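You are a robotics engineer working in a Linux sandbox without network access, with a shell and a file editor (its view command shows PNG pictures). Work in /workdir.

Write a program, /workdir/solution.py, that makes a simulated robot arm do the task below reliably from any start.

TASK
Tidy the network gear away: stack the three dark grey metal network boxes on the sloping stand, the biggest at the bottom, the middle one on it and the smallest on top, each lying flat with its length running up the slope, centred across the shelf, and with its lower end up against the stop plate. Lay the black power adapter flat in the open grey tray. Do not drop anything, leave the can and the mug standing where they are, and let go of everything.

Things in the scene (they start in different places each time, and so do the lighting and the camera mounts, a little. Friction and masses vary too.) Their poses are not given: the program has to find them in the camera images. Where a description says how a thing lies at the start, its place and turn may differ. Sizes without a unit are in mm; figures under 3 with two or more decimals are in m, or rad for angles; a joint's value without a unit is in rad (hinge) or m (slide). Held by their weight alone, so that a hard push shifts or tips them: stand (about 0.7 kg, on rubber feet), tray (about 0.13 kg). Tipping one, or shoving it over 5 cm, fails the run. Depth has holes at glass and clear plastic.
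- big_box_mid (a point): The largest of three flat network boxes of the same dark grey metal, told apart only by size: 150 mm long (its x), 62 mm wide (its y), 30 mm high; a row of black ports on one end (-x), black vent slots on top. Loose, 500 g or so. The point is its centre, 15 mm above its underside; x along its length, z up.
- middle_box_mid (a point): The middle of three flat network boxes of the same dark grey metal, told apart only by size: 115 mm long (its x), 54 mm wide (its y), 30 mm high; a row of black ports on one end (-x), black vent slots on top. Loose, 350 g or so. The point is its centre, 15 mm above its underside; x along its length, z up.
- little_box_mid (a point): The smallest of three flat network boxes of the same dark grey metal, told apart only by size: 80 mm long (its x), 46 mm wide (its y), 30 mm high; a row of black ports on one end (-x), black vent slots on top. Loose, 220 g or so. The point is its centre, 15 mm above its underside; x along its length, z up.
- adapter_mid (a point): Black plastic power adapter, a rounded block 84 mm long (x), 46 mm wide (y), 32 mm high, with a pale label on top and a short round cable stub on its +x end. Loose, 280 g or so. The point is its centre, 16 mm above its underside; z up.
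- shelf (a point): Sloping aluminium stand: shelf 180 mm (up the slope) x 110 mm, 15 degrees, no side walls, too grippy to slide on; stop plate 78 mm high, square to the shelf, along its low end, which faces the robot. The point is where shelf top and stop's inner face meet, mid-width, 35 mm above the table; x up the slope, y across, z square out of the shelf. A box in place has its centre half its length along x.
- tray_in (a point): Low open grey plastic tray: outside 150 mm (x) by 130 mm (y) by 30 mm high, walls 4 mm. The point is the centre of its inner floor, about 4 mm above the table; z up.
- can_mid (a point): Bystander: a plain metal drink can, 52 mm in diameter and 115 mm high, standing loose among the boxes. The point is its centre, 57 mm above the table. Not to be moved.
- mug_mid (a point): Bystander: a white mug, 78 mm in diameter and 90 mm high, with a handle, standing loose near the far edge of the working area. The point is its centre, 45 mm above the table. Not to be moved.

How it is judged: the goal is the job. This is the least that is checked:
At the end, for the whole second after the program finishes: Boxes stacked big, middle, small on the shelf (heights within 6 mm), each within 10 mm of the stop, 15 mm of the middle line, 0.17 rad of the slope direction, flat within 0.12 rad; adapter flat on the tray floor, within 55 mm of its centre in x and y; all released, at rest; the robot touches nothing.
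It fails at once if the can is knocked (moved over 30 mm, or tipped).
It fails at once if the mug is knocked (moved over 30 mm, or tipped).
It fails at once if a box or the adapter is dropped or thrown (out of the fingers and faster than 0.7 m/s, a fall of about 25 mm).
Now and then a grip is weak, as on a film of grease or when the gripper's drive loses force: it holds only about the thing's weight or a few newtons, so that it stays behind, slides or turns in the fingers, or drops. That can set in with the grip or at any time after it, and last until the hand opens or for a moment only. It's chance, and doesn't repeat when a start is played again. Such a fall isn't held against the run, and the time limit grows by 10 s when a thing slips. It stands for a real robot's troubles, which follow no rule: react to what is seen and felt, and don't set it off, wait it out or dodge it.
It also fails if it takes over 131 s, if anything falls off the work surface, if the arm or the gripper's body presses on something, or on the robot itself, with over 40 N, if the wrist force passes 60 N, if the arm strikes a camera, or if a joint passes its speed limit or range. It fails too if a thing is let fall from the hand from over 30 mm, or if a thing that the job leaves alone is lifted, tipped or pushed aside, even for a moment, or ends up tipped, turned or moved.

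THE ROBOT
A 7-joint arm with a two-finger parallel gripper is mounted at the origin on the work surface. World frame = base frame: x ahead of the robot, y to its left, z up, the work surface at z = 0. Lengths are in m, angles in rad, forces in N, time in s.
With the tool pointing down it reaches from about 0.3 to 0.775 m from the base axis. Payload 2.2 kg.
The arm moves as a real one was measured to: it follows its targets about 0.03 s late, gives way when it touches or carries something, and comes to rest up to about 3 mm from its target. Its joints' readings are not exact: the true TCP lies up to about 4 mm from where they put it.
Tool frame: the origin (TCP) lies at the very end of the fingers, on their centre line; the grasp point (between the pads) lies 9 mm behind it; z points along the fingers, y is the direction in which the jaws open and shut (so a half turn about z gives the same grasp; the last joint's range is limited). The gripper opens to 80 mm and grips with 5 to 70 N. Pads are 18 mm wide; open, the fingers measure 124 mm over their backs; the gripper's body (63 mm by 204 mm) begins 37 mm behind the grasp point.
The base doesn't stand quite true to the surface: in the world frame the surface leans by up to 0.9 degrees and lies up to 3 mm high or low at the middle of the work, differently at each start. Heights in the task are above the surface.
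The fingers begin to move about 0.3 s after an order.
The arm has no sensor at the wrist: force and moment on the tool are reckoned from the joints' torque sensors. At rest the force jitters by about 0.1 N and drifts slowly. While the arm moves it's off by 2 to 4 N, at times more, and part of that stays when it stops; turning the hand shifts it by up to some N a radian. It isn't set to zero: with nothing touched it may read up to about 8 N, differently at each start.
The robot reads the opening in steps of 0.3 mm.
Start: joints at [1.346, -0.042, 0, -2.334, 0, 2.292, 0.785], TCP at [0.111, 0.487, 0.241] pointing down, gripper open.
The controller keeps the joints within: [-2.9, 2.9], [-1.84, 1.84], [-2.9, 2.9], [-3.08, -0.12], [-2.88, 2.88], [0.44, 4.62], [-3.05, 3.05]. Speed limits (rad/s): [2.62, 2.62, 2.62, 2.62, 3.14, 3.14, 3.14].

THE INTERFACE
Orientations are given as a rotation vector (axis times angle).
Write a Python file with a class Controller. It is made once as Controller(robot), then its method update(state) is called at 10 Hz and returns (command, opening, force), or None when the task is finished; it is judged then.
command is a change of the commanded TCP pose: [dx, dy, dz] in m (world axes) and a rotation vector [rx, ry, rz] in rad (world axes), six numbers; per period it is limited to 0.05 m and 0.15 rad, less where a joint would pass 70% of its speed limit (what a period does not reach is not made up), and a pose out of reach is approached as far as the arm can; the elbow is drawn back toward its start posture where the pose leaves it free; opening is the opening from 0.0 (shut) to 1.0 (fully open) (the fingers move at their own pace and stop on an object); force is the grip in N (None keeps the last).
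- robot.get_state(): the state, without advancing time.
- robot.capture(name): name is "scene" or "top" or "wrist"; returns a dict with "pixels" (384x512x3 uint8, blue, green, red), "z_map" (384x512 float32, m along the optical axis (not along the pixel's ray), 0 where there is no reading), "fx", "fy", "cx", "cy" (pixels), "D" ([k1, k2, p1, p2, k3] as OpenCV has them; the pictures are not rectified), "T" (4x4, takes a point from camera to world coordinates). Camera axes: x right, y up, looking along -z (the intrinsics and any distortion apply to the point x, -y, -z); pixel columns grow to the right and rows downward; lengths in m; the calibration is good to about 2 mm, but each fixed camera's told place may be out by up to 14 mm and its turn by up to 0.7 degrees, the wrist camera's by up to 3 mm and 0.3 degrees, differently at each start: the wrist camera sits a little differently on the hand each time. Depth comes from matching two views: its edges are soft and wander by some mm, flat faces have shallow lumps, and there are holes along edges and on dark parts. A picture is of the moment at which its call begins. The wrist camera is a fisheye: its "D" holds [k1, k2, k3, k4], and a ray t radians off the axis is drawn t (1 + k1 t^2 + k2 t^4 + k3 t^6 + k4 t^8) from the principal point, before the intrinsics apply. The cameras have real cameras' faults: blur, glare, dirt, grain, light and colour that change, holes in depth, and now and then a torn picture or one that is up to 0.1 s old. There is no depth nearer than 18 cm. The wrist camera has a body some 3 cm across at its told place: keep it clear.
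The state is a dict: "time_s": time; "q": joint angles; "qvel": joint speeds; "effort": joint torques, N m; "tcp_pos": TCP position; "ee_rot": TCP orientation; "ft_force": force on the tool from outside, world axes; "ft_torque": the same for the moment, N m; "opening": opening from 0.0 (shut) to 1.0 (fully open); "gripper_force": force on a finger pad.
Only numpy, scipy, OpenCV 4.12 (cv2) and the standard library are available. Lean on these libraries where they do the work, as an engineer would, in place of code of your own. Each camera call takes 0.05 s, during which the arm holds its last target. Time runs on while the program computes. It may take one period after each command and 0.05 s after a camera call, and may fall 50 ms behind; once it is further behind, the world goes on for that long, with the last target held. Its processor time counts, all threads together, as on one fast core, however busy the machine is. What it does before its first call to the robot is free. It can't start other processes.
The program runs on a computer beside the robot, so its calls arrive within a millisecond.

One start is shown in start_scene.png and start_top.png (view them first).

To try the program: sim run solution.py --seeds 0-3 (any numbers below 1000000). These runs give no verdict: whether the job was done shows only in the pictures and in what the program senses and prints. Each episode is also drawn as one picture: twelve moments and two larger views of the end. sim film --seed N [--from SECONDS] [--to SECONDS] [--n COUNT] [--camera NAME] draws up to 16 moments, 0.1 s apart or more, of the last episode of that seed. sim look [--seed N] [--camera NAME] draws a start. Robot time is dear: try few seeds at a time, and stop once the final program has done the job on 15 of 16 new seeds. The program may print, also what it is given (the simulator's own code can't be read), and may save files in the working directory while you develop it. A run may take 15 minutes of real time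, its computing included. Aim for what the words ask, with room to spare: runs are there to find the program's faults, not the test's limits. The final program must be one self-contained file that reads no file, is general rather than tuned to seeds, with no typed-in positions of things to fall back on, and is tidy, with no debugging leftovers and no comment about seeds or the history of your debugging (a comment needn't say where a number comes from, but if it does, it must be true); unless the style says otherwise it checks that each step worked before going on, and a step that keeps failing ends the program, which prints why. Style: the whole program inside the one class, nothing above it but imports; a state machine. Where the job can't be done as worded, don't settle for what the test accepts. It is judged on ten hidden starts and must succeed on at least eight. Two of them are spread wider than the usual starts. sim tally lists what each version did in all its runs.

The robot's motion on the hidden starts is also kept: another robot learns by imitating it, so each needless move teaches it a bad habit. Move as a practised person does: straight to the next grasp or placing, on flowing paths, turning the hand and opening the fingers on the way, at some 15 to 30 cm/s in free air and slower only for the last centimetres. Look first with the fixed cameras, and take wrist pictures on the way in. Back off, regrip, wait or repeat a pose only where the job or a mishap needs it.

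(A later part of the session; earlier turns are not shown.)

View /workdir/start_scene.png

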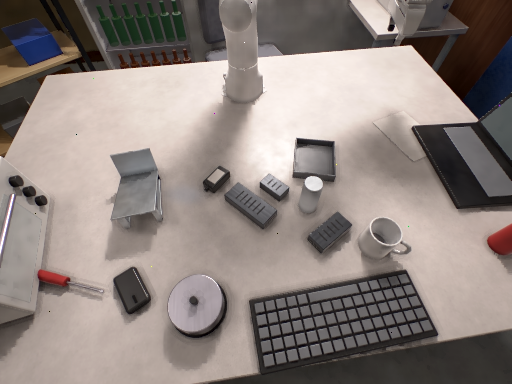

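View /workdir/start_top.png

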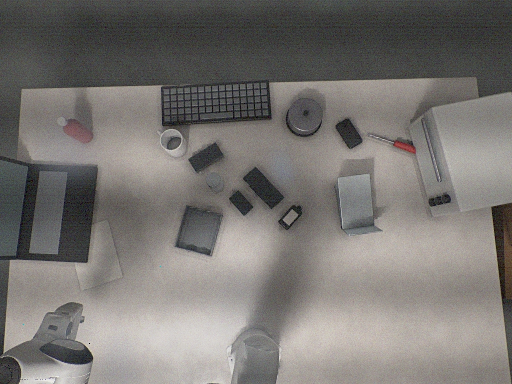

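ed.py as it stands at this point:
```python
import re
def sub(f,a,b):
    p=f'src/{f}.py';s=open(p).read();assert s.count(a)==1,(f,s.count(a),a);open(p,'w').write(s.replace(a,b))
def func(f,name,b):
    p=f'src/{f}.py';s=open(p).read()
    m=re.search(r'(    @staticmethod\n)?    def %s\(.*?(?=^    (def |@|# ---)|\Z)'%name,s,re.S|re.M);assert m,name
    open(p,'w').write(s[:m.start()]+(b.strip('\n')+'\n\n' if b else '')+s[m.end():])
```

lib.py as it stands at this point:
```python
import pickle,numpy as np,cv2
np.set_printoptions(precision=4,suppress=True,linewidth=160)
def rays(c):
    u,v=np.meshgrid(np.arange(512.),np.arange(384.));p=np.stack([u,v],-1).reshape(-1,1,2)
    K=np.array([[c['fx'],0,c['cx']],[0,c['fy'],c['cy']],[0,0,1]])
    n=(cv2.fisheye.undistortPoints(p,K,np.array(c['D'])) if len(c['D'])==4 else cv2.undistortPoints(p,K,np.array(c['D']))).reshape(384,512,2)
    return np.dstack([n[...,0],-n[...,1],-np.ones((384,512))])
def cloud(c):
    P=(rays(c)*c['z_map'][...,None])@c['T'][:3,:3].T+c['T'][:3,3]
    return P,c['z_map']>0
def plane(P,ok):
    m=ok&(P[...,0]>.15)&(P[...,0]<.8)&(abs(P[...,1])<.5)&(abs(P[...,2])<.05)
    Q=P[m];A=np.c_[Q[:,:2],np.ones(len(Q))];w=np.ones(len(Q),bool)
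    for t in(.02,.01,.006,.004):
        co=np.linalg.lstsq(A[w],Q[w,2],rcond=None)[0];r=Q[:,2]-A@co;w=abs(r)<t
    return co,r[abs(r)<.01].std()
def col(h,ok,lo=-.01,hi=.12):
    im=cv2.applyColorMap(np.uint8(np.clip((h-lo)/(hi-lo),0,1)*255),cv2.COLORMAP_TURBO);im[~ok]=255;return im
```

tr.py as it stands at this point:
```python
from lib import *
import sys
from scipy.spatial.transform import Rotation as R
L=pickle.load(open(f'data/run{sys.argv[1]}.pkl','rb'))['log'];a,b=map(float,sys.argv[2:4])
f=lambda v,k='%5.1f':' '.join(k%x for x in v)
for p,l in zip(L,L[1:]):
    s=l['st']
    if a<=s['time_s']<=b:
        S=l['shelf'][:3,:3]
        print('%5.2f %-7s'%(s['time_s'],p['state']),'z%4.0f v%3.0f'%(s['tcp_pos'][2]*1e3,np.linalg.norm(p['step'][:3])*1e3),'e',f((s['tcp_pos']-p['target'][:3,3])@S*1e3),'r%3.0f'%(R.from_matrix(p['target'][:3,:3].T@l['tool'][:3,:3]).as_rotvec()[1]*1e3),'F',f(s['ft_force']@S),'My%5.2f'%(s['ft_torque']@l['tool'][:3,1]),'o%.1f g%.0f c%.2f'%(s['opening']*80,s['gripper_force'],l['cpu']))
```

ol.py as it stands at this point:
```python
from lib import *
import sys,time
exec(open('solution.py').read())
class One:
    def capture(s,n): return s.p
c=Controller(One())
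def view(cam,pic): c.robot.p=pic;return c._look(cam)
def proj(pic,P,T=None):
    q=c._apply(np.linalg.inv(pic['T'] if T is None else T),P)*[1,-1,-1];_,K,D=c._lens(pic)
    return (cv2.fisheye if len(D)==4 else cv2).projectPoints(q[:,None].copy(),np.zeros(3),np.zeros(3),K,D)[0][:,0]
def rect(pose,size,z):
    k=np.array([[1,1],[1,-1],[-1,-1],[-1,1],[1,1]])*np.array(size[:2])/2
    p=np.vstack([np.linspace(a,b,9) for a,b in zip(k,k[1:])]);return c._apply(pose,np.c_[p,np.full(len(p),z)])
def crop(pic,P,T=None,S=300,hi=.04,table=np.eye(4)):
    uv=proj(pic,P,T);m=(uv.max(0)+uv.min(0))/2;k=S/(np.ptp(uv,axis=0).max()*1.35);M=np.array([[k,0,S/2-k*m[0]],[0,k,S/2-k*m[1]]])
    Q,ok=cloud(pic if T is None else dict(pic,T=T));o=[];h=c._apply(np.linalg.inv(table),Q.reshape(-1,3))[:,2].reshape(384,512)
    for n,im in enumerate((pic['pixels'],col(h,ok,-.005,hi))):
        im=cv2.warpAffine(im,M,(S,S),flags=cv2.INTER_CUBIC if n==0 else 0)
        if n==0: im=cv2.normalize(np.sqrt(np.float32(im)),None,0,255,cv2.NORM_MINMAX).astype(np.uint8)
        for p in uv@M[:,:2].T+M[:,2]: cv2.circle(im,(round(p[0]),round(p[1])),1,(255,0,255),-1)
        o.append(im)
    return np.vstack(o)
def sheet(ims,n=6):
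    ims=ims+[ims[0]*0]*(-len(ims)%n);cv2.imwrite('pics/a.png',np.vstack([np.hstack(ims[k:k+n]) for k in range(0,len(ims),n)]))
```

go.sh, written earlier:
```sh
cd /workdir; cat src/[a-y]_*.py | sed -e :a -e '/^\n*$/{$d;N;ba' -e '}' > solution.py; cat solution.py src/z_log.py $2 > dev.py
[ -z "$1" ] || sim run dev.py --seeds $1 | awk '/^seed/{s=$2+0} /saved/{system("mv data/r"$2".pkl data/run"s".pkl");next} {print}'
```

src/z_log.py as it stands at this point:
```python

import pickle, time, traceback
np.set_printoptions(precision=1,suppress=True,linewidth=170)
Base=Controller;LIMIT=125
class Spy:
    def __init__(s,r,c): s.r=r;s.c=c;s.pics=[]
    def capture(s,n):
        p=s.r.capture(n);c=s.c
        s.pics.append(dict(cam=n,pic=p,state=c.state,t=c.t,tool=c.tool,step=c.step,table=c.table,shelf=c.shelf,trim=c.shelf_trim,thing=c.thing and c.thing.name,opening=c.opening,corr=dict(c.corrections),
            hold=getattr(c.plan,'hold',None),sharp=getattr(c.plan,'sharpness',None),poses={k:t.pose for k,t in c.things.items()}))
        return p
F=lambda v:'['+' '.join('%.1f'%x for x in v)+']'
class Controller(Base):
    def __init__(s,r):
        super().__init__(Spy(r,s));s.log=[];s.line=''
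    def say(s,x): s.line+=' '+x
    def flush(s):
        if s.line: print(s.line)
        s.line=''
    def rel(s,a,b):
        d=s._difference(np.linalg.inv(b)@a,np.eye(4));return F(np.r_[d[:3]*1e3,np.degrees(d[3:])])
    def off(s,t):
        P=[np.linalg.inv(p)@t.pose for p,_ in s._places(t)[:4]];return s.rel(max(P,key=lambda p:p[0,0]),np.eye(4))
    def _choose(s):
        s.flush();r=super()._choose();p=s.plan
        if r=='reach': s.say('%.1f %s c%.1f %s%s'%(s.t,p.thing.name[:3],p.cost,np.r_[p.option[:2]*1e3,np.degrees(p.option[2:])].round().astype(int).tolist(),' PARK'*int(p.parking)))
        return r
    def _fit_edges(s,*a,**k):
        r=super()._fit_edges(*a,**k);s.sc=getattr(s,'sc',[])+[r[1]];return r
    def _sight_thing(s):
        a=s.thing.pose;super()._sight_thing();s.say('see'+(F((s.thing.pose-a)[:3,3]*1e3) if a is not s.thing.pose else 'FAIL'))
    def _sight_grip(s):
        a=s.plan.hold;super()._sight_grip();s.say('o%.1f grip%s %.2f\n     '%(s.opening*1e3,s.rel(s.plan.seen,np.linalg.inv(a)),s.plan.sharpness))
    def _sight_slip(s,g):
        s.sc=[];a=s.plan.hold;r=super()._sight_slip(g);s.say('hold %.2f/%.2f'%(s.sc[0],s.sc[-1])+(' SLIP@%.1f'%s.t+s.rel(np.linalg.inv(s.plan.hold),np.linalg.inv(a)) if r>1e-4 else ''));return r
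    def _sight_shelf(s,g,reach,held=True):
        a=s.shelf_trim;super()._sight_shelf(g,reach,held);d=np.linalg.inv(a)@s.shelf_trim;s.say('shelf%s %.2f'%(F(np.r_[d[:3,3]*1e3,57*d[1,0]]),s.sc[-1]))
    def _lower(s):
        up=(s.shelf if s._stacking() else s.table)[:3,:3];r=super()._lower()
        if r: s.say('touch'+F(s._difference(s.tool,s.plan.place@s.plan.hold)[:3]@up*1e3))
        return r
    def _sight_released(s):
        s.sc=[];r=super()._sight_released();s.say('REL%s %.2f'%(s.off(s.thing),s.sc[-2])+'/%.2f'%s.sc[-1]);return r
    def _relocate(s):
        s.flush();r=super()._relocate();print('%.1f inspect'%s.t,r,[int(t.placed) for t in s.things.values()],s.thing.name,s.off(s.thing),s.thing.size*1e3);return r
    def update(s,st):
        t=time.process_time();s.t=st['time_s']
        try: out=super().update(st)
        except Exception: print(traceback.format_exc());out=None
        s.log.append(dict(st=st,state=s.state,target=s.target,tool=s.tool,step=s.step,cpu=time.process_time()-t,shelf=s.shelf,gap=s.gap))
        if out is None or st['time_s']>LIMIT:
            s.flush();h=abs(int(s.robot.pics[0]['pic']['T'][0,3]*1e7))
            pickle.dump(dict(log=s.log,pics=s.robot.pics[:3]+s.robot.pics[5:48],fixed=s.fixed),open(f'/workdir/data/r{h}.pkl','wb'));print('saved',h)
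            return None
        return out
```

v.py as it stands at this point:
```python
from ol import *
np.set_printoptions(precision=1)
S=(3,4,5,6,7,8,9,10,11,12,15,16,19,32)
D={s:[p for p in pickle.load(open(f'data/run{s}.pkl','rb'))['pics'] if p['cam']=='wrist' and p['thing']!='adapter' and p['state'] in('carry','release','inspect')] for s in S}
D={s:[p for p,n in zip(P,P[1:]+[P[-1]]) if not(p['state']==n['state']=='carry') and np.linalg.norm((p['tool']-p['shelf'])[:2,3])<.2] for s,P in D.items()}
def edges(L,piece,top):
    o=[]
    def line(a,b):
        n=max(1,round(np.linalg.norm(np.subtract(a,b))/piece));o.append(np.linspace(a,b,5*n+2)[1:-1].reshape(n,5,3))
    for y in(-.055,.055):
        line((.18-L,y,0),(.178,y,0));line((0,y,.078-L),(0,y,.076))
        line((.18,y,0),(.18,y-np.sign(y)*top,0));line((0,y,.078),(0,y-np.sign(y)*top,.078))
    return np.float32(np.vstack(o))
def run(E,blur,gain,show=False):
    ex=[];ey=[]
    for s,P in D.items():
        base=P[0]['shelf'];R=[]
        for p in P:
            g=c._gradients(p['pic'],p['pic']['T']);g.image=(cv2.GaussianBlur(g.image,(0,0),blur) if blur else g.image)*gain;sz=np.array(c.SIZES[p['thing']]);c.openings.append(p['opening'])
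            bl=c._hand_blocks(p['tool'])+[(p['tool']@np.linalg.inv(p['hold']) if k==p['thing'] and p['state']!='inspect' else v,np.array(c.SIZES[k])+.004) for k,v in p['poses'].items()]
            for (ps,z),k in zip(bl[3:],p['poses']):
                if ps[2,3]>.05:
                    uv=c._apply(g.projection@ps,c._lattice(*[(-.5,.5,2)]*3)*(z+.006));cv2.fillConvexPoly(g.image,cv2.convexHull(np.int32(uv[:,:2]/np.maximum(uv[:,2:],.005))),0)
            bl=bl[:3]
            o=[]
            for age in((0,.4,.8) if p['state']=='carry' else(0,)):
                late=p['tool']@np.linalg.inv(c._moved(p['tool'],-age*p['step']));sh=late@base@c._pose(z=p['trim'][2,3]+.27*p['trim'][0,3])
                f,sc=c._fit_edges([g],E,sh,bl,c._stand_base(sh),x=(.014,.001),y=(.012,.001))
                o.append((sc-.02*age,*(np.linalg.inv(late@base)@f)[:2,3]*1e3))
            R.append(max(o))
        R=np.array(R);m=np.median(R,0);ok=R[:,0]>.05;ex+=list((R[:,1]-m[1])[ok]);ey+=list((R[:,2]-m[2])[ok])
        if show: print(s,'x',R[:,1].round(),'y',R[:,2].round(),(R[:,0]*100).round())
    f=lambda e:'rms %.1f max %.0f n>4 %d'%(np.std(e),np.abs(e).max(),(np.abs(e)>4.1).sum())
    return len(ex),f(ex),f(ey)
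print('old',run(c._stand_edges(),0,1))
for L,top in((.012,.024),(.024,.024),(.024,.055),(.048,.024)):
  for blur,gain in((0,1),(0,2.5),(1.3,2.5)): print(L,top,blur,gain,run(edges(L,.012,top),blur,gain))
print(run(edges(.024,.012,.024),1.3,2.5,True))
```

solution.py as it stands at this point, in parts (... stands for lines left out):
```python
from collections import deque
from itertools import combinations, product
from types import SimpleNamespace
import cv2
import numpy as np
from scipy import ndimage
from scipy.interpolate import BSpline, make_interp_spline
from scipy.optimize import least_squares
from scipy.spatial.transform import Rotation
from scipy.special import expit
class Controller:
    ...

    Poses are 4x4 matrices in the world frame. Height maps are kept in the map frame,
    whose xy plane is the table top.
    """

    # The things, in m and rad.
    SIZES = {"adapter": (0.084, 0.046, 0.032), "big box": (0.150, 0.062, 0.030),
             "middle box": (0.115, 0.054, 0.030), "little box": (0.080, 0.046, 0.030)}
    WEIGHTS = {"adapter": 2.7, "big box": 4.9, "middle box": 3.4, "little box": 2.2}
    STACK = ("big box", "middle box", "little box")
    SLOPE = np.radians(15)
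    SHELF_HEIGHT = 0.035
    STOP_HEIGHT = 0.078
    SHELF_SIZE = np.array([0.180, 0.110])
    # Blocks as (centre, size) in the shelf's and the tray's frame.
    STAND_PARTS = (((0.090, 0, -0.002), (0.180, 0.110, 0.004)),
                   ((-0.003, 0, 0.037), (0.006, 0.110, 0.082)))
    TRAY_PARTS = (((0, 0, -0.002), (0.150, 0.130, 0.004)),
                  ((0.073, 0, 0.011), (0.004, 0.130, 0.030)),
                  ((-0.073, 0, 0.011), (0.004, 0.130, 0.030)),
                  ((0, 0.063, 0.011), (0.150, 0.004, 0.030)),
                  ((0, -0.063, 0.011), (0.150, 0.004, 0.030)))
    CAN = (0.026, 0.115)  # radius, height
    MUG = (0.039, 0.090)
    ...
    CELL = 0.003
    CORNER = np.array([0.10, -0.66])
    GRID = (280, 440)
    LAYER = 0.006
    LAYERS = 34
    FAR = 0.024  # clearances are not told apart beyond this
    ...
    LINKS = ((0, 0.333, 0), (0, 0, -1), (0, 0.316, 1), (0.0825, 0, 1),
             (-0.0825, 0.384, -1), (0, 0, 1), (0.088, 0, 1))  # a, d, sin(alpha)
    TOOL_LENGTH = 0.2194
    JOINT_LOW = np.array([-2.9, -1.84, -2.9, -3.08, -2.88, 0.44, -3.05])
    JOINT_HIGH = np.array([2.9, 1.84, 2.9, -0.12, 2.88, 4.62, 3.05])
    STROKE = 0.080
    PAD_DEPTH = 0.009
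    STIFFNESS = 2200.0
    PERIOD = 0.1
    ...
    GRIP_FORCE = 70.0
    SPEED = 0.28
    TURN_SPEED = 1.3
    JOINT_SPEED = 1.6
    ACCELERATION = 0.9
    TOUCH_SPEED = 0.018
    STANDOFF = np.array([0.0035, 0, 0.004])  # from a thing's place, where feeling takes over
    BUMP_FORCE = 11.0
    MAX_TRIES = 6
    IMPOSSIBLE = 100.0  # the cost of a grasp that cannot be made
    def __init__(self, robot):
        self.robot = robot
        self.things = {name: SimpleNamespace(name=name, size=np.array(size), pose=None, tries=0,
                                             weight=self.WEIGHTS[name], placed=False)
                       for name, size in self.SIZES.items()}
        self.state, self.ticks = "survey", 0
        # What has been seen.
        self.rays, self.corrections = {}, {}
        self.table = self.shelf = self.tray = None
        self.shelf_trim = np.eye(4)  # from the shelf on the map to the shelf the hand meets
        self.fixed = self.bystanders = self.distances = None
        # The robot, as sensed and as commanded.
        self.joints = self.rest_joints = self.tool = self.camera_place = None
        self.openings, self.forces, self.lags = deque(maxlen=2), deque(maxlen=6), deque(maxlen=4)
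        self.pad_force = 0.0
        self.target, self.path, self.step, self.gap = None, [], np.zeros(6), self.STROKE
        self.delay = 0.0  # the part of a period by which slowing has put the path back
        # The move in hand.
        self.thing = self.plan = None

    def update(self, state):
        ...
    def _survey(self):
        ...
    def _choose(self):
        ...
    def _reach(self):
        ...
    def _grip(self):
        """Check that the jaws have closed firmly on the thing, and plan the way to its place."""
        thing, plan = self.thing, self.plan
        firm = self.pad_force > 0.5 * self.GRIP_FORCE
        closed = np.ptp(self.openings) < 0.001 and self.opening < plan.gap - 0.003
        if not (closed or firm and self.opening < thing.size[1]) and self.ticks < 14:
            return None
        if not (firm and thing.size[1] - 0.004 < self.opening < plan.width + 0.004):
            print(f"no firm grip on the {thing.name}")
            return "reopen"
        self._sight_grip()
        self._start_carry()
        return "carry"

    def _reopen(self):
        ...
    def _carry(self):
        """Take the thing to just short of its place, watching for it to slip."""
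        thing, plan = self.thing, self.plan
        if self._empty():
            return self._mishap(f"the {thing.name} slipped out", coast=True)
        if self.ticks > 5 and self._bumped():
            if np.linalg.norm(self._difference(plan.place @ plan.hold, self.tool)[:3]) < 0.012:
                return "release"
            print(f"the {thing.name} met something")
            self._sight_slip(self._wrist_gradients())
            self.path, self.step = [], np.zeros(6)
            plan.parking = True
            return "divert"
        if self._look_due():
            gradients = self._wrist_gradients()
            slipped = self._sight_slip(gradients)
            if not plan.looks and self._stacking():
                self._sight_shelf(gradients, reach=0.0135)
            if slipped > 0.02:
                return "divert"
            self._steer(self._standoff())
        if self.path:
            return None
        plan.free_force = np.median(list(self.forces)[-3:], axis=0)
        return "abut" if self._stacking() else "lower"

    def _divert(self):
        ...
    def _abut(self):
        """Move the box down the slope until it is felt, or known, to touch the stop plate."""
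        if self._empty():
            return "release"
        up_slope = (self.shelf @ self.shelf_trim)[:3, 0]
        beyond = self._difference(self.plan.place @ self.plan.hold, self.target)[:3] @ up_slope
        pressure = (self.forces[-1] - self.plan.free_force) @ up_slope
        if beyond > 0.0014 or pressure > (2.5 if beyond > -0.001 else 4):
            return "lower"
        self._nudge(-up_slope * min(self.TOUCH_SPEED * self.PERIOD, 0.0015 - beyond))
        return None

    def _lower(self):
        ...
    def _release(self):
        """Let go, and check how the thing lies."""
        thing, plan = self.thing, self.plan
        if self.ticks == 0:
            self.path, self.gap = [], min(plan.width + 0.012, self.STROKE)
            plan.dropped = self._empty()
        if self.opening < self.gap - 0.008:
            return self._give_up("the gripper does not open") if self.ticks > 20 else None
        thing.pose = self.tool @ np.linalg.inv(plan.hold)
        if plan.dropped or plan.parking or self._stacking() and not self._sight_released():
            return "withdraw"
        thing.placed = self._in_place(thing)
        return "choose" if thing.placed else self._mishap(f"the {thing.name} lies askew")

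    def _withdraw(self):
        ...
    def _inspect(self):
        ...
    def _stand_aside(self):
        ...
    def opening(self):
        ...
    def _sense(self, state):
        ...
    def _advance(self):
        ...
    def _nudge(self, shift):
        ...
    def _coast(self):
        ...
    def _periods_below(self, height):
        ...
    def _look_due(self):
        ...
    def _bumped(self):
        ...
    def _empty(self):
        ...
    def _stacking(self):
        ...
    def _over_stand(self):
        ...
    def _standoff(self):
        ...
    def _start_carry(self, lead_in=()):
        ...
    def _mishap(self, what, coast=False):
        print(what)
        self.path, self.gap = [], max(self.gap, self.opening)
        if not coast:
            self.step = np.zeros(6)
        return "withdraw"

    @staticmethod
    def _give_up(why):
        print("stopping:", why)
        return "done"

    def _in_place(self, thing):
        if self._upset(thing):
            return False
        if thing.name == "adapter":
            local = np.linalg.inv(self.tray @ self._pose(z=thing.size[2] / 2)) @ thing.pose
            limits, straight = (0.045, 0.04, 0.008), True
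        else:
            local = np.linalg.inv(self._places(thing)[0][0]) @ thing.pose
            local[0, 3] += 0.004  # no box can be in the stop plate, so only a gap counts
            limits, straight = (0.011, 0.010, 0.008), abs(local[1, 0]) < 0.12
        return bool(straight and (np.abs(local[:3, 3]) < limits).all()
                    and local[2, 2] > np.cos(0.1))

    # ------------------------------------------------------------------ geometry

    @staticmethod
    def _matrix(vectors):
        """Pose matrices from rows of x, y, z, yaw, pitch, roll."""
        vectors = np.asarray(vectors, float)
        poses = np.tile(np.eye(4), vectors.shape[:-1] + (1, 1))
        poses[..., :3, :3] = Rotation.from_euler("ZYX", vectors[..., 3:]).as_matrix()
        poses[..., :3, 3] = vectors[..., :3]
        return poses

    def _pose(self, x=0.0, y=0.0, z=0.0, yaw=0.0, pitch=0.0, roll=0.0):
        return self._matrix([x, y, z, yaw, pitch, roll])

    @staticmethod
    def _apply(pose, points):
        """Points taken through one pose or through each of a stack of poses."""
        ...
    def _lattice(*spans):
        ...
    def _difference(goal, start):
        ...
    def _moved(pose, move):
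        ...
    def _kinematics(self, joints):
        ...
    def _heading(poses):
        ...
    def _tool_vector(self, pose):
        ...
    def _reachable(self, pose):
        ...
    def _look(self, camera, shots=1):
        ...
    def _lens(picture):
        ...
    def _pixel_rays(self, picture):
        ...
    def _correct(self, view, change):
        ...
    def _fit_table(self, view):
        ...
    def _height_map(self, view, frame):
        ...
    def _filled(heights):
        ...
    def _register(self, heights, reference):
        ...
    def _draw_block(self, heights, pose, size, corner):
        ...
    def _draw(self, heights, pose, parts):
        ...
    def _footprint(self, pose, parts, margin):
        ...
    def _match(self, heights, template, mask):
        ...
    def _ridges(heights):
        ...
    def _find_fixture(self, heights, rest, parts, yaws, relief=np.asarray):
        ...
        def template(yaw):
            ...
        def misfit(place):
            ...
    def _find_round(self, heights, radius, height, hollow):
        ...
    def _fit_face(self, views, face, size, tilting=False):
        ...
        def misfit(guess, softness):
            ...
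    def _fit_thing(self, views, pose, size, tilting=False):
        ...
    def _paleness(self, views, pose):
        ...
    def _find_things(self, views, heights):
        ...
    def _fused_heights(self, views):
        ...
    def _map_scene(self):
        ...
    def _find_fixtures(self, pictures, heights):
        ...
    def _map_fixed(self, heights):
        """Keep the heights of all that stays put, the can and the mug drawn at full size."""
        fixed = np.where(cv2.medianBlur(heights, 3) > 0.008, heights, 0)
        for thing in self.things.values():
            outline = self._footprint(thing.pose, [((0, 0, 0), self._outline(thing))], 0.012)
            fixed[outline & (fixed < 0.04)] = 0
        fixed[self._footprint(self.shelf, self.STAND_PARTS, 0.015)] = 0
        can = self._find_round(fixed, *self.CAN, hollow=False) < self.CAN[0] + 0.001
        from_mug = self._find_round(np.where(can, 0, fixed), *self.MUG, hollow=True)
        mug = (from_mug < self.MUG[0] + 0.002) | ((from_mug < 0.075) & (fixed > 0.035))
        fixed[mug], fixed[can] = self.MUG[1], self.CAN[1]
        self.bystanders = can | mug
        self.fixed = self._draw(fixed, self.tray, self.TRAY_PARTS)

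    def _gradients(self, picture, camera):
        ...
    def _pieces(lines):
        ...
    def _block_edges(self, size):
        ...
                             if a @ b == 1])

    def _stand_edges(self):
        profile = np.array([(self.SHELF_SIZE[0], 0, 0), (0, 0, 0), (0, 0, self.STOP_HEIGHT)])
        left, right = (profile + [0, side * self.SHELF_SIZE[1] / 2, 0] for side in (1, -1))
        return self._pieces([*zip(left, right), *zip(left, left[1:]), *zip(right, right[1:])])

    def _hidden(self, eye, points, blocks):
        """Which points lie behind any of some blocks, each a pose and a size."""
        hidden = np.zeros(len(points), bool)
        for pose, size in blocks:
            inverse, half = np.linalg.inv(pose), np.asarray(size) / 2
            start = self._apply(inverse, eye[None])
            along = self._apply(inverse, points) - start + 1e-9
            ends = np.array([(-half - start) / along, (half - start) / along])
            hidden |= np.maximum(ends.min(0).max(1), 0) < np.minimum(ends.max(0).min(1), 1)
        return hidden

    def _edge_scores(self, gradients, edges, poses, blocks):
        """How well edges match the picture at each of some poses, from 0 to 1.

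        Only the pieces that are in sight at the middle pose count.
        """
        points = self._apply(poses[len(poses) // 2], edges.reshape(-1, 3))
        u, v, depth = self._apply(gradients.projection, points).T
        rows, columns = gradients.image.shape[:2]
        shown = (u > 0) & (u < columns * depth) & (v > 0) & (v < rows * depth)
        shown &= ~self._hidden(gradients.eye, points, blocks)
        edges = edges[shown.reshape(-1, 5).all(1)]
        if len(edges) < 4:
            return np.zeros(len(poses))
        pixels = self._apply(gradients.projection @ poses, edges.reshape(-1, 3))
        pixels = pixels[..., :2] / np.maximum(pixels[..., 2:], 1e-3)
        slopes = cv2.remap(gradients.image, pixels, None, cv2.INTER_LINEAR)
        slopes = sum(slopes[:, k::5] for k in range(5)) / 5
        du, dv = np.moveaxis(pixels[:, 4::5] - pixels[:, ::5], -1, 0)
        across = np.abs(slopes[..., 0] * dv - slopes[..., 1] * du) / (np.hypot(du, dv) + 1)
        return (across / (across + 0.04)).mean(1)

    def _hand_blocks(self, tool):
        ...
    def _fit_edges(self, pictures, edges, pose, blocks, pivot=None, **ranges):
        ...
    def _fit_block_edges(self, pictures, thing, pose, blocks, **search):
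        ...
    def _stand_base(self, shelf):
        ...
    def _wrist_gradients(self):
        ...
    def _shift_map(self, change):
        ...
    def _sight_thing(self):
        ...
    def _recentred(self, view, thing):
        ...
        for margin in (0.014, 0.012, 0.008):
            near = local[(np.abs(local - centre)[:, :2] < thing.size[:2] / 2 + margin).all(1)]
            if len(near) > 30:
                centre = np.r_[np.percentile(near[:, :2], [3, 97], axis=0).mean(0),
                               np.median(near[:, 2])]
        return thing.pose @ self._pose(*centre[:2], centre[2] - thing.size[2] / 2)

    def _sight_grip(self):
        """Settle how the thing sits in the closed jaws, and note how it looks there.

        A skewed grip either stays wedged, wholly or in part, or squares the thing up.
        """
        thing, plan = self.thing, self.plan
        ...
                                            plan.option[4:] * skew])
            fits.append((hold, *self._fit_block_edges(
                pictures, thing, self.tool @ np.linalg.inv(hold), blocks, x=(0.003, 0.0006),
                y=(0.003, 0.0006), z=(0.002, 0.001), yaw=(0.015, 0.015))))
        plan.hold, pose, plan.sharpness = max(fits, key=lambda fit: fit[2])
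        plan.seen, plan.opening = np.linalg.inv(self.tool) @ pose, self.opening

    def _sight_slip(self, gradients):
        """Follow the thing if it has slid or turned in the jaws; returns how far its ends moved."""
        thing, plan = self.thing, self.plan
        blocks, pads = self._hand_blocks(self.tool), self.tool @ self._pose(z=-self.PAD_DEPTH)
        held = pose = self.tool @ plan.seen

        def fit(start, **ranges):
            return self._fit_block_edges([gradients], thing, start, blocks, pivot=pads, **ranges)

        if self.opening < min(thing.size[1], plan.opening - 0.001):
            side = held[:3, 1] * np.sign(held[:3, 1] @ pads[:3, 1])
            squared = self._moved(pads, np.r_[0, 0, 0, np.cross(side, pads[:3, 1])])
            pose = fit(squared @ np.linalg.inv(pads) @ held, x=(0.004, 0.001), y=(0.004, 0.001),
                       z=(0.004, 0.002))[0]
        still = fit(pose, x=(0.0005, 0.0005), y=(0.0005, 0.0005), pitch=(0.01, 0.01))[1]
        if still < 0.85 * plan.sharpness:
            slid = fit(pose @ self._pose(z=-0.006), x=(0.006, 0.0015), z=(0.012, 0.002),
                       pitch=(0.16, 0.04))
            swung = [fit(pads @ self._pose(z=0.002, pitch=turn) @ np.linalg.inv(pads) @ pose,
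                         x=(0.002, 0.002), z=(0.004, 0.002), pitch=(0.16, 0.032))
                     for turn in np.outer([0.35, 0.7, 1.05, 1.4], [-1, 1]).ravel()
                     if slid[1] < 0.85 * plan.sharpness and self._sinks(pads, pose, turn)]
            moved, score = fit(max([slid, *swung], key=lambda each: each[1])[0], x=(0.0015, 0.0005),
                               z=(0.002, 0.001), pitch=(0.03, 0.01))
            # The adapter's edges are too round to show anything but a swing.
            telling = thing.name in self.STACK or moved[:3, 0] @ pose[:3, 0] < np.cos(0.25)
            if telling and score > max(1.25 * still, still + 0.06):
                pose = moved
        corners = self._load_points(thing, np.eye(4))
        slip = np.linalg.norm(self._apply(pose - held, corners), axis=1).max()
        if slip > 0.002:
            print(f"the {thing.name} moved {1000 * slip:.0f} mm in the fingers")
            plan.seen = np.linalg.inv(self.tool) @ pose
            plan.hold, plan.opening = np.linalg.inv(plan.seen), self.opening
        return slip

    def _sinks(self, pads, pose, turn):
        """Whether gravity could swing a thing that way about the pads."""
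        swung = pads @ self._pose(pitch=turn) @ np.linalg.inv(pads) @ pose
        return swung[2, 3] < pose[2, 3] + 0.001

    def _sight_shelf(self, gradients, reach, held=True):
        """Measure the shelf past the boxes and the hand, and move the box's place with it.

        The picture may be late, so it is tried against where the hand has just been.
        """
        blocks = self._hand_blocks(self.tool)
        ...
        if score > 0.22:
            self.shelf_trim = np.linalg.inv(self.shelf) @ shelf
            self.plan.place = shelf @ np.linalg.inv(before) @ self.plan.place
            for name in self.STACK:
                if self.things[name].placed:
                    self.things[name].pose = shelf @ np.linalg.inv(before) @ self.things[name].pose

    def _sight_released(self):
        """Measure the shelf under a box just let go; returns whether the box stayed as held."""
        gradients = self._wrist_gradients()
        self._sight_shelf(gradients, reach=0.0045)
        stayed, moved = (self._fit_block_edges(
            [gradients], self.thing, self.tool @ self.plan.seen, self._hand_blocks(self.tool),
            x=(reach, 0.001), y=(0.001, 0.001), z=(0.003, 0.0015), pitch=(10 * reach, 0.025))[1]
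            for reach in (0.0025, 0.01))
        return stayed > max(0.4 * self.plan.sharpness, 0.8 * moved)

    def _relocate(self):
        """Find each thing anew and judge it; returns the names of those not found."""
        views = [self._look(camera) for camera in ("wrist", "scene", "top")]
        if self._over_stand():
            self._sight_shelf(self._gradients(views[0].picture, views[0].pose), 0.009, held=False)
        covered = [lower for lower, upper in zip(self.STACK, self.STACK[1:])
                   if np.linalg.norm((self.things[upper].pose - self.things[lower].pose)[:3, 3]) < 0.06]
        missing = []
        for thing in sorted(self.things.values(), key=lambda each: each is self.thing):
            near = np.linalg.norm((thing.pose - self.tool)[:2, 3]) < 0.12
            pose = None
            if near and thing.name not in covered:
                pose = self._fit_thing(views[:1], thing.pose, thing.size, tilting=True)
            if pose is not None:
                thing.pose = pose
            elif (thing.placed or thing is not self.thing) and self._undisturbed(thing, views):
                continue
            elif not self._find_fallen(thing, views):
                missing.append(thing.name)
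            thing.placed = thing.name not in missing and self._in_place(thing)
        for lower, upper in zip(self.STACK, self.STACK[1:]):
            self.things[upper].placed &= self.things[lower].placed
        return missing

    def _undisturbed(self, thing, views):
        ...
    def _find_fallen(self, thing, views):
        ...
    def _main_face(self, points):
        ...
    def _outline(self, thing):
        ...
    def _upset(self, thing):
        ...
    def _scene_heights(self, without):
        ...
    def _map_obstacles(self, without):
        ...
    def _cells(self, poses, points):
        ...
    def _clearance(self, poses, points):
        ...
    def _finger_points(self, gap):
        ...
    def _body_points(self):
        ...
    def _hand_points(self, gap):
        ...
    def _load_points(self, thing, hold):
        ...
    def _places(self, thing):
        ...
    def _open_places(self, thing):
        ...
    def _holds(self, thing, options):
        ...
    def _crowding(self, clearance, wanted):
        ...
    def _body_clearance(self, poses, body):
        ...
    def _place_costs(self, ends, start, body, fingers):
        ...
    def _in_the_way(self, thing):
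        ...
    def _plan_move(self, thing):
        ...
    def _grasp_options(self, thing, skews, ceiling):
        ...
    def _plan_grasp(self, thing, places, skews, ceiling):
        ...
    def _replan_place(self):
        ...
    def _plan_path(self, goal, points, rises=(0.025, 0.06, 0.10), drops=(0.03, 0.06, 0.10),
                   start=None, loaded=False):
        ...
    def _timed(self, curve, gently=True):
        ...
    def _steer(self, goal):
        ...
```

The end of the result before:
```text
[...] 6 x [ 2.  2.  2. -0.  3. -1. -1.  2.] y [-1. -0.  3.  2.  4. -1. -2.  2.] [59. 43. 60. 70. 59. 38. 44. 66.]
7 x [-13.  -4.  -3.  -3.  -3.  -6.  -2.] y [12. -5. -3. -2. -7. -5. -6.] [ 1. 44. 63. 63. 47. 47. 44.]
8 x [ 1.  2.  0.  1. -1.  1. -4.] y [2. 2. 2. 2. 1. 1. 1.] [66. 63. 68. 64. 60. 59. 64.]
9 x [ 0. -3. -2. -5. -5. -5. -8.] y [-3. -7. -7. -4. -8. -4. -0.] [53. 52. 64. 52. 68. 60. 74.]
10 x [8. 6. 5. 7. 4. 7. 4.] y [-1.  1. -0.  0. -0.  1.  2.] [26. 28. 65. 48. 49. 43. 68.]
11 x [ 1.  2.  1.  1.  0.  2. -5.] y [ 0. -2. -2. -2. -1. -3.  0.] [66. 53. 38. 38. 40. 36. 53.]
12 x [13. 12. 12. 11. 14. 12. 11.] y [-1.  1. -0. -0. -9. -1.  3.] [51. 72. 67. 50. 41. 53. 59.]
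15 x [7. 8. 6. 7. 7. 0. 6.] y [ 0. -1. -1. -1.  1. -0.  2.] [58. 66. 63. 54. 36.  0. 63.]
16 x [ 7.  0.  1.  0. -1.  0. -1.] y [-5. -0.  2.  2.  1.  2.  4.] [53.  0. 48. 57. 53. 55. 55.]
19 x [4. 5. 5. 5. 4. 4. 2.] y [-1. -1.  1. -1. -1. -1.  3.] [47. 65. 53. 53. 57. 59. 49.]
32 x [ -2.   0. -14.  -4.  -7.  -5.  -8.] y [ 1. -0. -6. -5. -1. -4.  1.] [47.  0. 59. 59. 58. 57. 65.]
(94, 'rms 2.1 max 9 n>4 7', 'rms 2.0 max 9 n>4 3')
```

```bash
cd /workdir; python3 - <<'E'
from ed import *
sub('d_see2','across + 0.04','across + 0.03')
func('d_see2','_pieces','''
    @staticmethod
    def _pieces(lines, length=0.022):
        """Lines cut into short pieces, each a row of five points."""
        pieces = []
        for start, end in np.asarray(lines, float):
            count = max(round(np.linalg.norm(end - start) / length), 1)
            pieces.append(np.linspace(start, end, 5 * count + 2)[1:-1].reshape(count, 5, 3))
        return np.float32(np.vstack(pieces))
''')
sub('d_see2','''    def _hidden(''','''    def _stand_corners(self):
        """The edges at the free corners of the shelf and the stop plate, which show best."""
        lines = []
        for side in (1, -1):
            y = side * self.SHELF_SIZE[1] / 2
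            for corner, along in (((self.SHELF_SIZE[0], y, 0), (-0.026, 0, 0)),
                                  ((0, y, self.STOP_HEIGHT), (0, 0, -0.026))):
                lines += [(corner, np.add(corner, way)) for way in (along, (0, -0.036 * side, 0))]
        return self._pieces(lines, 0.012)

    def _blanked(self, gradients, blocks):
        """The gradients without those on some blocks, whose edges would mislead."""
        image = gradients.image.copy()
        for pose, size in blocks:
            corners = self._apply(gradients.projection @ pose,
                                  self._lattice(*[(-0.5, 0.5, 2)] * 3) * size)
            pixels = np.int32(corners[:, :2] / np.maximum(corners[:, 2:], 0.005))
            cv2.fillConvexPoly(image, cv2.convexHull(pixels), 0)
        return SimpleNamespace(image=image, projection=gradients.projection, eye=gradients.eye)

    def _hidden(''')
func('d_see3','_sight_shelf','''
    def _sight_shelf(self, gradients, held=True):
        """Measure the shelf past the boxes and the hand, and move the box's place with it.

        The picture may be late, so it is tried against where the hand has just been.
        """
        stacked = [self.things[name] for name in self.STACK if self.things[name].placed]
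        boxes = [(box.pose, box.size + 0.01) for box in stacked]
        boxes.append((self.tool @ np.linalg.inv(self.plan.hold) if held else self.thing.pose,
                      self.thing.size + 0.01))
        pictures, blocks = [self._blanked(gradients, boxes)], self._hand_blocks(self.tool)
        before, edges = self.shelf @ self.shelf_trim, self._stand_corners()
        reach_x, reach_y = (0.007, 0.006) if self.shelf_seen else (0.014, 0.010)
        fits = []
        for age in (0, 0.4, 0.8) if np.linalg.norm(self.step[:3]) > 0.003 else (0,):
            late = self.tool @ np.linalg.inv(self._moved(self.tool, -age * self.step)) @ before
            shelf, score = self._fit_edges(pictures, edges, late, blocks, self._stand_base(late),
                                           x=(reach_x, 0.0008), y=(reach_y, 0.0008))
            fits.append((score - 0.04 * age, (np.linalg.inv(late) @ shelf)[:3, 3]))
        score, shift = max(fits, key=lambda fit: fit[0])
        if score < 0.22:
            return
        self.shelf_trim = self.shelf_trim @ self._pose(*shift * (0.6 if self.shelf_seen else 0.9))
        self.shelf_seen = True
        change = self.shelf @ self.shelf_trim @ np.linalg.inv(before)
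        self.plan.place = change @ self.plan.place
        for box in stacked:
            box.pose = change @ box.pose
''')
func('d_see3','_sight_grip','''
    def _match_held(self, gradients, pose, along=0.003):
        """How well the held thing's edges match the picture at a pose, give or take a little."""
        return self._fit_block_edges([gradients], self.thing, pose, self._hand_blocks(self.tool),
                                     x=(along, 0.00075), y=(0.003, 0.00075), z=(0.002, 0.001),
                                     yaw=(0.015, 0.015))[1]

    def _sight_grip(self):
        """Settle how the thing sits in the closed jaws, and note how well it shows there.

        A skewed grip either stays wedged, wholly or in part, or squares the thing up.
        """
        thing, plan, gradients = self.thing, self.plan, self._wrist_gradients()
        miss = (np.linalg.inv(thing.pose) @ self.tool - plan.hold)[[0, 2], 3]
        plan.wedged = plan.option[4:].any() and self.opening > thing.size[1]
        holds = [self._holds(thing, np.r_[plan.option[:2] + miss, plan.option[2:4],
                                          plan.option[4:] * skew])
                 for skew in ((1, 0.85, 0.7, 0.5) if plan.wedged else (0,))]
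        scores = [self._match_held(gradients, self.tool @ np.linalg.inv(hold)) for hold in holds]
        plan.hold, plan.sharpness = holds[np.argmax(scores)], max(scores)
''')
func('d_see3','_sight_slip','''
    def _sight_slip(self, gradients):
        """Follow the thing if it has slid or turned in the jaws; returns how far its ends moved."""
        thing, plan = self.thing, self.plan
        blocks, pads = self._hand_blocks(self.tool), self.tool @ self._pose(z=-self.PAD_DEPTH)
        held = pose = self.tool @ np.linalg.inv(plan.hold)

        def fit(start, **ranges):
            return self._fit_block_edges([gradients], thing, start, blocks, pivot=pads, **ranges)

        if plan.wedged and self.opening < thing.size[1] - 0.0003:
            side = held[:3, 1] * np.sign(held[:3, 1] @ pads[:3, 1])
            squared = self._moved(pads, np.r_[0, 0, 0, np.cross(side, pads[:3, 1])])
            pose, plan.wedged = squared @ np.linalg.inv(pads) @ held, False
        still, clear = self._match_held(gradients, pose), max(0.9 * plan.sharpness, 0.55)
        if still < clear:
            slid = fit(pose @ self._pose(z=-0.008), x=(0.006, 0.002), y=(0.0015, 0.0015),
                       z=(0.012, 0.003), pitch=(0.16, 0.04))
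            swung = [fit(pads @ self._pose(z=0.002, pitch=turn) @ np.linalg.inv(pads) @ pose,
                         x=(0.002, 0.002), y=(0.0015, 0.0015), z=(0.004, 0.004),
                         pitch=(0.16, 0.032))
                     for turn in np.outer([0.35, 0.7, 1.05, 1.4], [-1, 1]).ravel()
                     if slid[1] < clear and self._sinks(pads, pose, turn)]
            moved, score = fit(max([slid, *swung], key=lambda each: each[1])[0], x=(0.001, 0.001),
                               y=(0.0015, 0.00075), z=(0.002, 0.001), pitch=(0.03, 0.01))
            # The adapter's edges are too round to show anything but a swing.
            telling = thing.name in self.STACK or moved[:3, 0] @ pose[:3, 0] < np.cos(0.25)
            if telling and score > still + 0.1:
                pose = moved
        corners = self._load_points(thing, np.eye(4))
        slip = np.linalg.norm(self._apply(pose - held, corners), axis=1).max()
        if slip > 0:
            print(f"the {thing.name} moved {1000 * slip:.0f} mm in the fingers")
            plan.hold = np.linalg.inv(pose) @ self.tool
        return slip
''')
func('d_see3','_sight_released','''
    def _sight_released(self):
        """Measure the shelf under a box just let go; returns whether the box stayed as held."""
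        gradients = self._wrist_gradients()
        self._sight_shelf(gradients)
        stayed, slid = (self._match_held(gradients, self.thing.pose, along)
                        for along in (0.004, 0.012))
        return stayed > max(0.5 * self.plan.sharpness, slid - 0.15)
''')
sub('b_states','self._sight_shelf(gradients, reach=0.0135)','self._sight_shelf(gradients)')
sub('d_see3',', 0.009, held=False',', held=False')
sub('b_states','        self.fixed = self','        self.shelf_seen = False\n        self.fixed = self')
sub('b_states','beyond > 0.0014','beyond > 0.0009')
sub('b_states','0.0015 - beyond','0.001 - beyond')
sub('z_log','def _sight_shelf(s,g,reach,held=True):','def _sight_shelf(s,g,held=True):')
sub('z_log','_sight_shelf(g,reach,held)','_sight_shelf(g,held)')
sub('z_log',"F(np.r_[d[:3,3]*1e3,57*d[1,0]]),s.sc[-1]","F(d[:2,3]*1e3),max(s.sc[-3:] if s.state=='carry' else s.sc[-1:])")
sub('z_log',"grip%s %.2f\\n     '%(s.opening*1e3,s.rel(s.plan.seen,np.linalg.inv(a)),","grip %.2f'%(s.opening*1e3,")
E
python3 - <<'E'
from lib import *
for s in(7,3,10):
  L=pickle.load(open(f'data/run{s}.pkl','rb'))['log']
  for p,l in zip(L,L[1:]):
    if (abs(l['st']['qvel'])/([2.62]*4+[3.14]*3)).max()>.55: print(s,'%.2f'%l['st']['time_s'],round(l['st']['time_s']-p['st']['time_s'],2),l['st']['q'].round(2),l['st']['qvel'].round(2))
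E
python3 tr.py 11 27.2 29.5; bash go.sh; cat > v.py <<'E'
from ol import *
ims=[]
for s in(3,4,7,9,11,19):
    p=[p for p in pickle.load(open(f'data/run{s}.pkl','rb'))['pics'] if p['state']=='inspect' and p['cam']=='wrist'][-1]
    sz=np.array(c.SIZES['little box']);f=c._fit_thing([view('wrist',p['pic'])],p['poses']['little box'],sz,True)
    ims.append(crop(p['pic'],rect(f,sz,.015),hi=.1,table=p['shelf']))
sheet(ims)
E
python3 v.py
```

View /workdir/pics/a.png

```text
7 13.90 0.1 [ 0.61  0.35 -0.2  -2.44  0.07  3.07  1.  ] [ 1.79 -0.27 -1.24 -0.53 -0.37  0.32  1.61]
7 14.00 0.1 [ 0.8   0.33 -0.33 -2.48  0.04  3.09  1.15] [ 1.89 -0.1  -1.37 -0.31 -0.29  0.14  1.42]
7 14.25 0.1 [ 1.12  0.33 -0.58 -2.51 -0.02  3.09  1.39] [ 1.63  0.03 -1.16 -0.07 -0.28 -0.1   1.19]
7 14.35 0.1 [ 1.28  0.34 -0.69 -2.51 -0.03  3.08  1.51] [ 1.62  0.2  -0.95  0.08 -0.04 -0.23  1.17]
7 18.60 0.1 [ 1.7   0.3  -1.76 -2.89 -0.35  3.29  1.69] [-1.75 -0.    1.24  0.01 -0.05  0.51 -0.19]
7 18.70 0.1 [ 1.52  0.3  -1.62 -2.89 -0.35  3.35  1.68] [-1.65  0.06  1.47  0.04 -0.    0.48 -0.01]
7 21.00 0.1 [ 0.91  0.28 -0.9  -2.85  0.2   3.48  1.23] [ 1.89 -0.78 -1.61 -0.16  1.13 -0.67 -1.24]
7 21.10 0.1 [ 1.1   0.23 -1.06 -2.86  0.3   3.43  1.1 ] [ 1.9  -0.42 -1.6  -0.07  0.89 -0.36 -1.2 ]
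7 21.20 0.1 [ 1.29  0.18 -1.22 -2.87  0.37  3.4   0.96] [ 1.86 -0.54 -1.6  -0.07  0.56 -0.21 -1.43]
7 21.30 0.1 [ 1.47  0.11 -1.38 -2.87  0.43  3.38  0.79] [ 1.77 -0.81 -1.54 -0.02  0.68 -0.11 -1.94]
7 21.40 0.1 [ 1.62  0.04 -1.5  -2.87  0.55  3.38  0.59] [ 1.16 -0.66 -0.89  0.13  1.61  0.02 -2.26]
7 21.50 0.1 [ 1.66 -0.02 -1.5  -2.85  0.7   3.38  0.36] [-0.3  -0.52  0.68  0.21  1.43 -0.   -2.14]
7 22.70 0.1 [ 1.77 -0.15 -1.5  -2.63  0.54  2.8  -0.69] [ 1.49  0.14 -1.26  0.41 -0.15 -0.63 -0.81]
7 22.80 0.1 [ 1.92 -0.15 -1.63 -2.59  0.49  2.75 -0.75] [ 1.56 -0.1  -1.35  0.4  -0.76 -0.48 -0.31]
7 26.24 0.1 [ 2.42 -0.65 -1.84 -2.19 -0.69  2.16 -1.4 ] [-1.46  0.55  0.85 -1.13 -0.35  0.63 -0.85]
7 26.34 0.1 [ 2.26 -0.6  -1.74 -2.3  -0.72  2.23 -1.49] [-1.59  0.5   0.97 -0.99 -0.32  0.66 -0.89]
7 26.44 0.1 [ 2.1  -0.56 -1.64 -2.39 -0.75  2.29 -1.58] [-1.71  0.26  1.06 -0.84 -0.33  0.6  -0.97]
7 26.54 0.1 [ 1.93 -0.55 -1.54 -2.47 -0.79  2.35 -1.67] [-1.68 -0.01  0.98 -0.75 -0.42  0.52 -0.88]
7 26.64 0.1 [ 1.77 -0.56 -1.45 -2.54 -0.84  2.4  -1.76] [-1.56 -0.21  0.85 -0.67 -0.5   0.45 -0.86]
7 26.74 0.1 [ 1.61 -0.59 -1.37 -2.6  -0.89  2.44 -1.85] [-1.5  -0.48  0.67 -0.62 -0.57  0.36 -0.99]
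7 26.84 0.1 [ 1.47 -0.65 -1.32 -2.66 -0.94  2.47 -1.97] [-1.45 -0.68  0.38 -0.58 -0.54  0.32 -1.28]
7 27.44 0.1 [ 1.38 -0.57 -1.62 -2.79 -1.09  2.85 -2.31] [ 1.69  1.07 -1.95  0.14 -0.5   1.39  0.36]
7 27.54 0.1 [ 1.56 -0.49 -1.82 -2.77 -1.15  2.96 -2.25] [ 1.8   0.47 -1.84  0.28 -0.64  0.88  0.65]
7 27.64 0.1 [ 1.73 -0.47 -1.99 -2.73 -1.23  3.03 -2.18] [ 1.62  0.09 -1.75  0.34 -0.91  0.53  0.79]
7 27.74 0.1 [ 1.88 -0.46 -2.16 -2.7  -1.34  3.08 -2.08] [ 1.47 -0.03 -1.64  0.39 -1.32  0.48  1.16]
7 27.84 0.1 [ 2.01 -0.48 -2.3  -2.65 -1.5   3.11 -1.93] [ 1.05 -0.38 -1.07  0.57 -1.93  0.08  1.81]
3 12.93 0.1 [ 0.04 -0.12  0.41 -2.65  0.23  2.72  0.36] [ 0.14  0.34  0.38  0.2  -0.53  0.39  1.81]
3 13.03 0.1 [ 0.05 -0.08  0.44 -2.62  0.17  2.75  0.54] [ 0.06  0.42  0.28  0.31 -0.8   0.29  1.77]
3 15.73 0.1 [ 0.41  0.32  0.13 -2.33 -0.34  2.93  1.27] [-1.28 -0.25  0.88 -0.13  0.89  0.03 -1.8 ]
3 15.83 0.1 [ 0.28  0.31  0.22 -2.34 -0.24  2.94  1.09] [-1.37  0.02  0.94 -0.03  0.9   0.12 -1.83]
3 18.88 0.1 [ 0.02  0.28  0.6  -2.53  0.48  3.35  0.44] [ 1.92 -0.13 -1.09 -0.36  0.77  1.04  0.65]
3 18.98 0.1 [ 0.21  0.27  0.49 -2.55  0.57  3.44  0.48] [ 1.79 -0.03 -1.05 -0.07  1.11  0.7   0.14]
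3 21.58 0.1 [ 0.39  0.25  0.11 -2.64  0.02  3.5   0.9 ] [-1.69 -0.07  0.51 -0.08 -1.94 -0.11  0.5 ]
3 21.68 0.1 [ 0.23  0.25  0.17 -2.64 -0.17  3.49  0.96] [-1.5  -0.    0.58  0.01 -1.74 -0.08  0.52]
3 21.78 0.1 [ 0.09  0.25  0.23 -2.63 -0.33  3.48  1.01] [-1.44  0.    0.66  0.11 -1.6  -0.19  0.52]
3 21.88 0.1 [-0.07  0.25  0.31 -2.61 -0.49  3.46  1.06] [-1.62  0.12  0.8   0.25 -1.62 -0.26  0.51]
3 21.98 0.1 [-0.24  0.27  0.4  -2.59 -0.65  3.43  1.11] [-1.78  0.28  1.02  0.32 -1.59 -0.28  0.47]
3 22.08 0.1 [-0.42  0.31  0.51 -2.55 -0.8   3.4   1.15] [-1.8   0.38  1.2   0.32 -1.31 -0.36  0.29]
3 22.18 0.1 [-0.59  0.35  0.63 -2.52 -0.9   3.36  1.16] [-1.7   0.45  1.28  0.27 -0.86 -0.48  0.01]
3 22.28 0.1 [-0.75  0.4   0.76 -2.5  -0.96  3.3   1.14] [-1.49  0.52  1.19  0.19 -0.38 -0.55 -0.43]
3 27.28 0.1 [-0.79  0.71  1.35 -2.83  0.68  4.04 -0.14] [ 1.46 -0.13 -0.3   0.41  0.59  0.54  0.7 ]
3 27.38 0.1 [-0.62  0.68  1.31 -2.78  0.75  4.08 -0.06] [ 1.81 -0.38 -0.52  0.54  0.75  0.39  0.83]
3 27.48 0.1 [-0.44  0.64  1.24 -2.73  0.82  4.11  0.02] [ 1.69 -0.39 -0.7   0.59  0.7   0.15  0.7 ]
3 27.58 0.1 [-0.28  0.61  1.17 -2.67  0.88  4.12  0.07] [ 1.5  -0.07 -0.84  0.61  0.49  0.15  0.44]
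3 30.08 0.1 [ 0.89  0.1   0.09 -2.64  1.16  3.66  0.23] [ 0.38 -0.41 -0.16  0.53  2.22 -0.68 -2.14]
3 30.18 0.1 [ 0.92  0.07  0.08 -2.57  1.38  3.6   0.01] [ 0.08 -0.05 -0.11  0.77  2.16 -0.44 -2.28]
3 30.28 0.1 [ 0.92  0.08  0.07 -2.5   1.58  3.57 -0.2 ] [-0.    0.04 -0.1   0.63  1.77 -0.18 -1.93]
10 14.63 0.1 [-0.09  0.09 -0.35 -2.6   0.03  2.93  0.16] [-0.62  0.73  0.52  0.24  2.15  0.82 -2.08]
10 14.73 0.1 [-0.16  0.16 -0.27 -2.57  0.23  2.99 -0.04] [-0.85  0.68  0.97  0.3   1.86  0.5  -1.69]
10 17.28 0.1 [-0.27  0.21 -0.12 -2.54  0.19  3.03  0.09] [ 1.45 -0.4  -0.99 -0.18 -0.78 -0.43  1.51]
27.23 carry   z 156 v 25 e   5.0  -3.3  -3.9 r -6 F  -3.6   3.2  -3.2 My-0.39 o45.5 g70 c0.00
27.33 carry   z 160 v 27 e   5.0  -7.0  -1.9 r -5 F  -6.1   1.9  -4.0 My-0.41 o45.5 g70 c0.00
27.43 carry   z 160 v 24 e   3.3  -6.0   0.5 r -5 F  -5.8   2.3  -3.6 My-0.52 o45.5 g70 c0.00
27.53 carry   z 154 v 18 e  -0.2  -2.8   3.0 r -7 F  -6.8   3.7  -4.0 My-0.63 o45.5 g70 c0.05
27.68 carry   z 145 v 12 e  -0.2  -4.9   4.3 r -5 F  -5.2   0.1  -2.7 My-0.39 o45.5 g70 c0.00
27.78 carry   z 135 v 10 e   0.5  -5.8   3.6 r -4 F  -6.3   1.4  -2.5 My-0.36 o45.5 g70 c0.00
27.88 carry   z 123 v  7 e  -2.6  -3.8   0.0 r -6 F  -5.8   2.5  -4.1 My-0.57 o45.5 g70 c0.00
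27.98 carry   z 117 v  5 e  -2.7  -3.7  -0.1 r -5 F  -7.2   2.7  -2.3 My-0.42 o45.5 g70 c0.00
28.08 carry   z 116 v  3 e  -1.4  -4.7   1.1 r -3 F  -6.3   2.7  -1.6 My-0.34 o45.5 g70 c0.00
28.18 carry   z 113 v  2 e  -1.6  -4.7   0.6 r -3 F  -6.8   2.5  -1.9 My-0.37 o45.5 g70 c0.00
28.28 abut    z 112 v  2 e  -0.6  -4.1  -0.6 r -2 F  -6.2   2.4  -1.2 My-0.31 o45.5 g70 c0.00
28.38 abut    z 112 v  2 e   0.7  -3.6  -0.6 r  0 F  -5.5   2.9  -0.7 My-0.09 o45.5 g70 c0.00
28.48 abut    z 112 v  2 e   2.2  -3.6  -0.6 r  2 F  -3.3   3.2  -1.0 My 0.57 o45.5 g70 c0.00
28.58 lower   z 112 v  2 e   2.2  -3.7   1.2 r  4 F  -3.0   4.0  -0.2 My 0.62 o45.5 g70 c0.00
28.68 lower   z 111 v  2 e   2.1  -4.0   2.5 r  5 F  -2.4   4.0   0.3 My 0.78 o45.5 g70 c0.00
28.78 lower   z 110 v  2 e   2.1  -4.4   2.6 r  5 F  -1.8   3.6   1.0 My 0.86 o45.5 g70 c0.00
28.88 lower   z 107 v  2 e   2.2  -4.7   2.1 r  5 F  -1.5   2.9   0.4 My 0.84 o45.5 g70 c0.00
28.98 lower   z 106 v  2 e   2.2  -4.7   2.0 r  5 F  -1.8   1.6   1.5 My 0.87 o45.5 g70 c0.00
29.08 lower   z 105 v  2 e   2.2  -4.5   3.3 r  5 F  -4.0   0.0   6.1 My 0.28 o45.5 g70 c0.00
29.18 release z 105 v  0 e   2.2  -4.5   3.3 r  5 F  -4.4  -0.0   6.3 My 0.23 o45.5 g70 c0.00
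29.28 release z 105 v  0 e   2.2  -4.5   3.3 r  5 F  -4.2  -0.0   6.5 My 0.26 o45.5 g70 c0.00
29.38 release z 105 v  0 e   2.2  -4.5   3.3 r  5 F  -4.4  -0.1   6.3 My 0.27 o45.5 g70 c0.00
29.48 release z 103 v  0 e   0.0  -4.1   1.8 r  1 F  -6.6   1.7   2.5 My-0.16 o51.4 g0 c0.04
```

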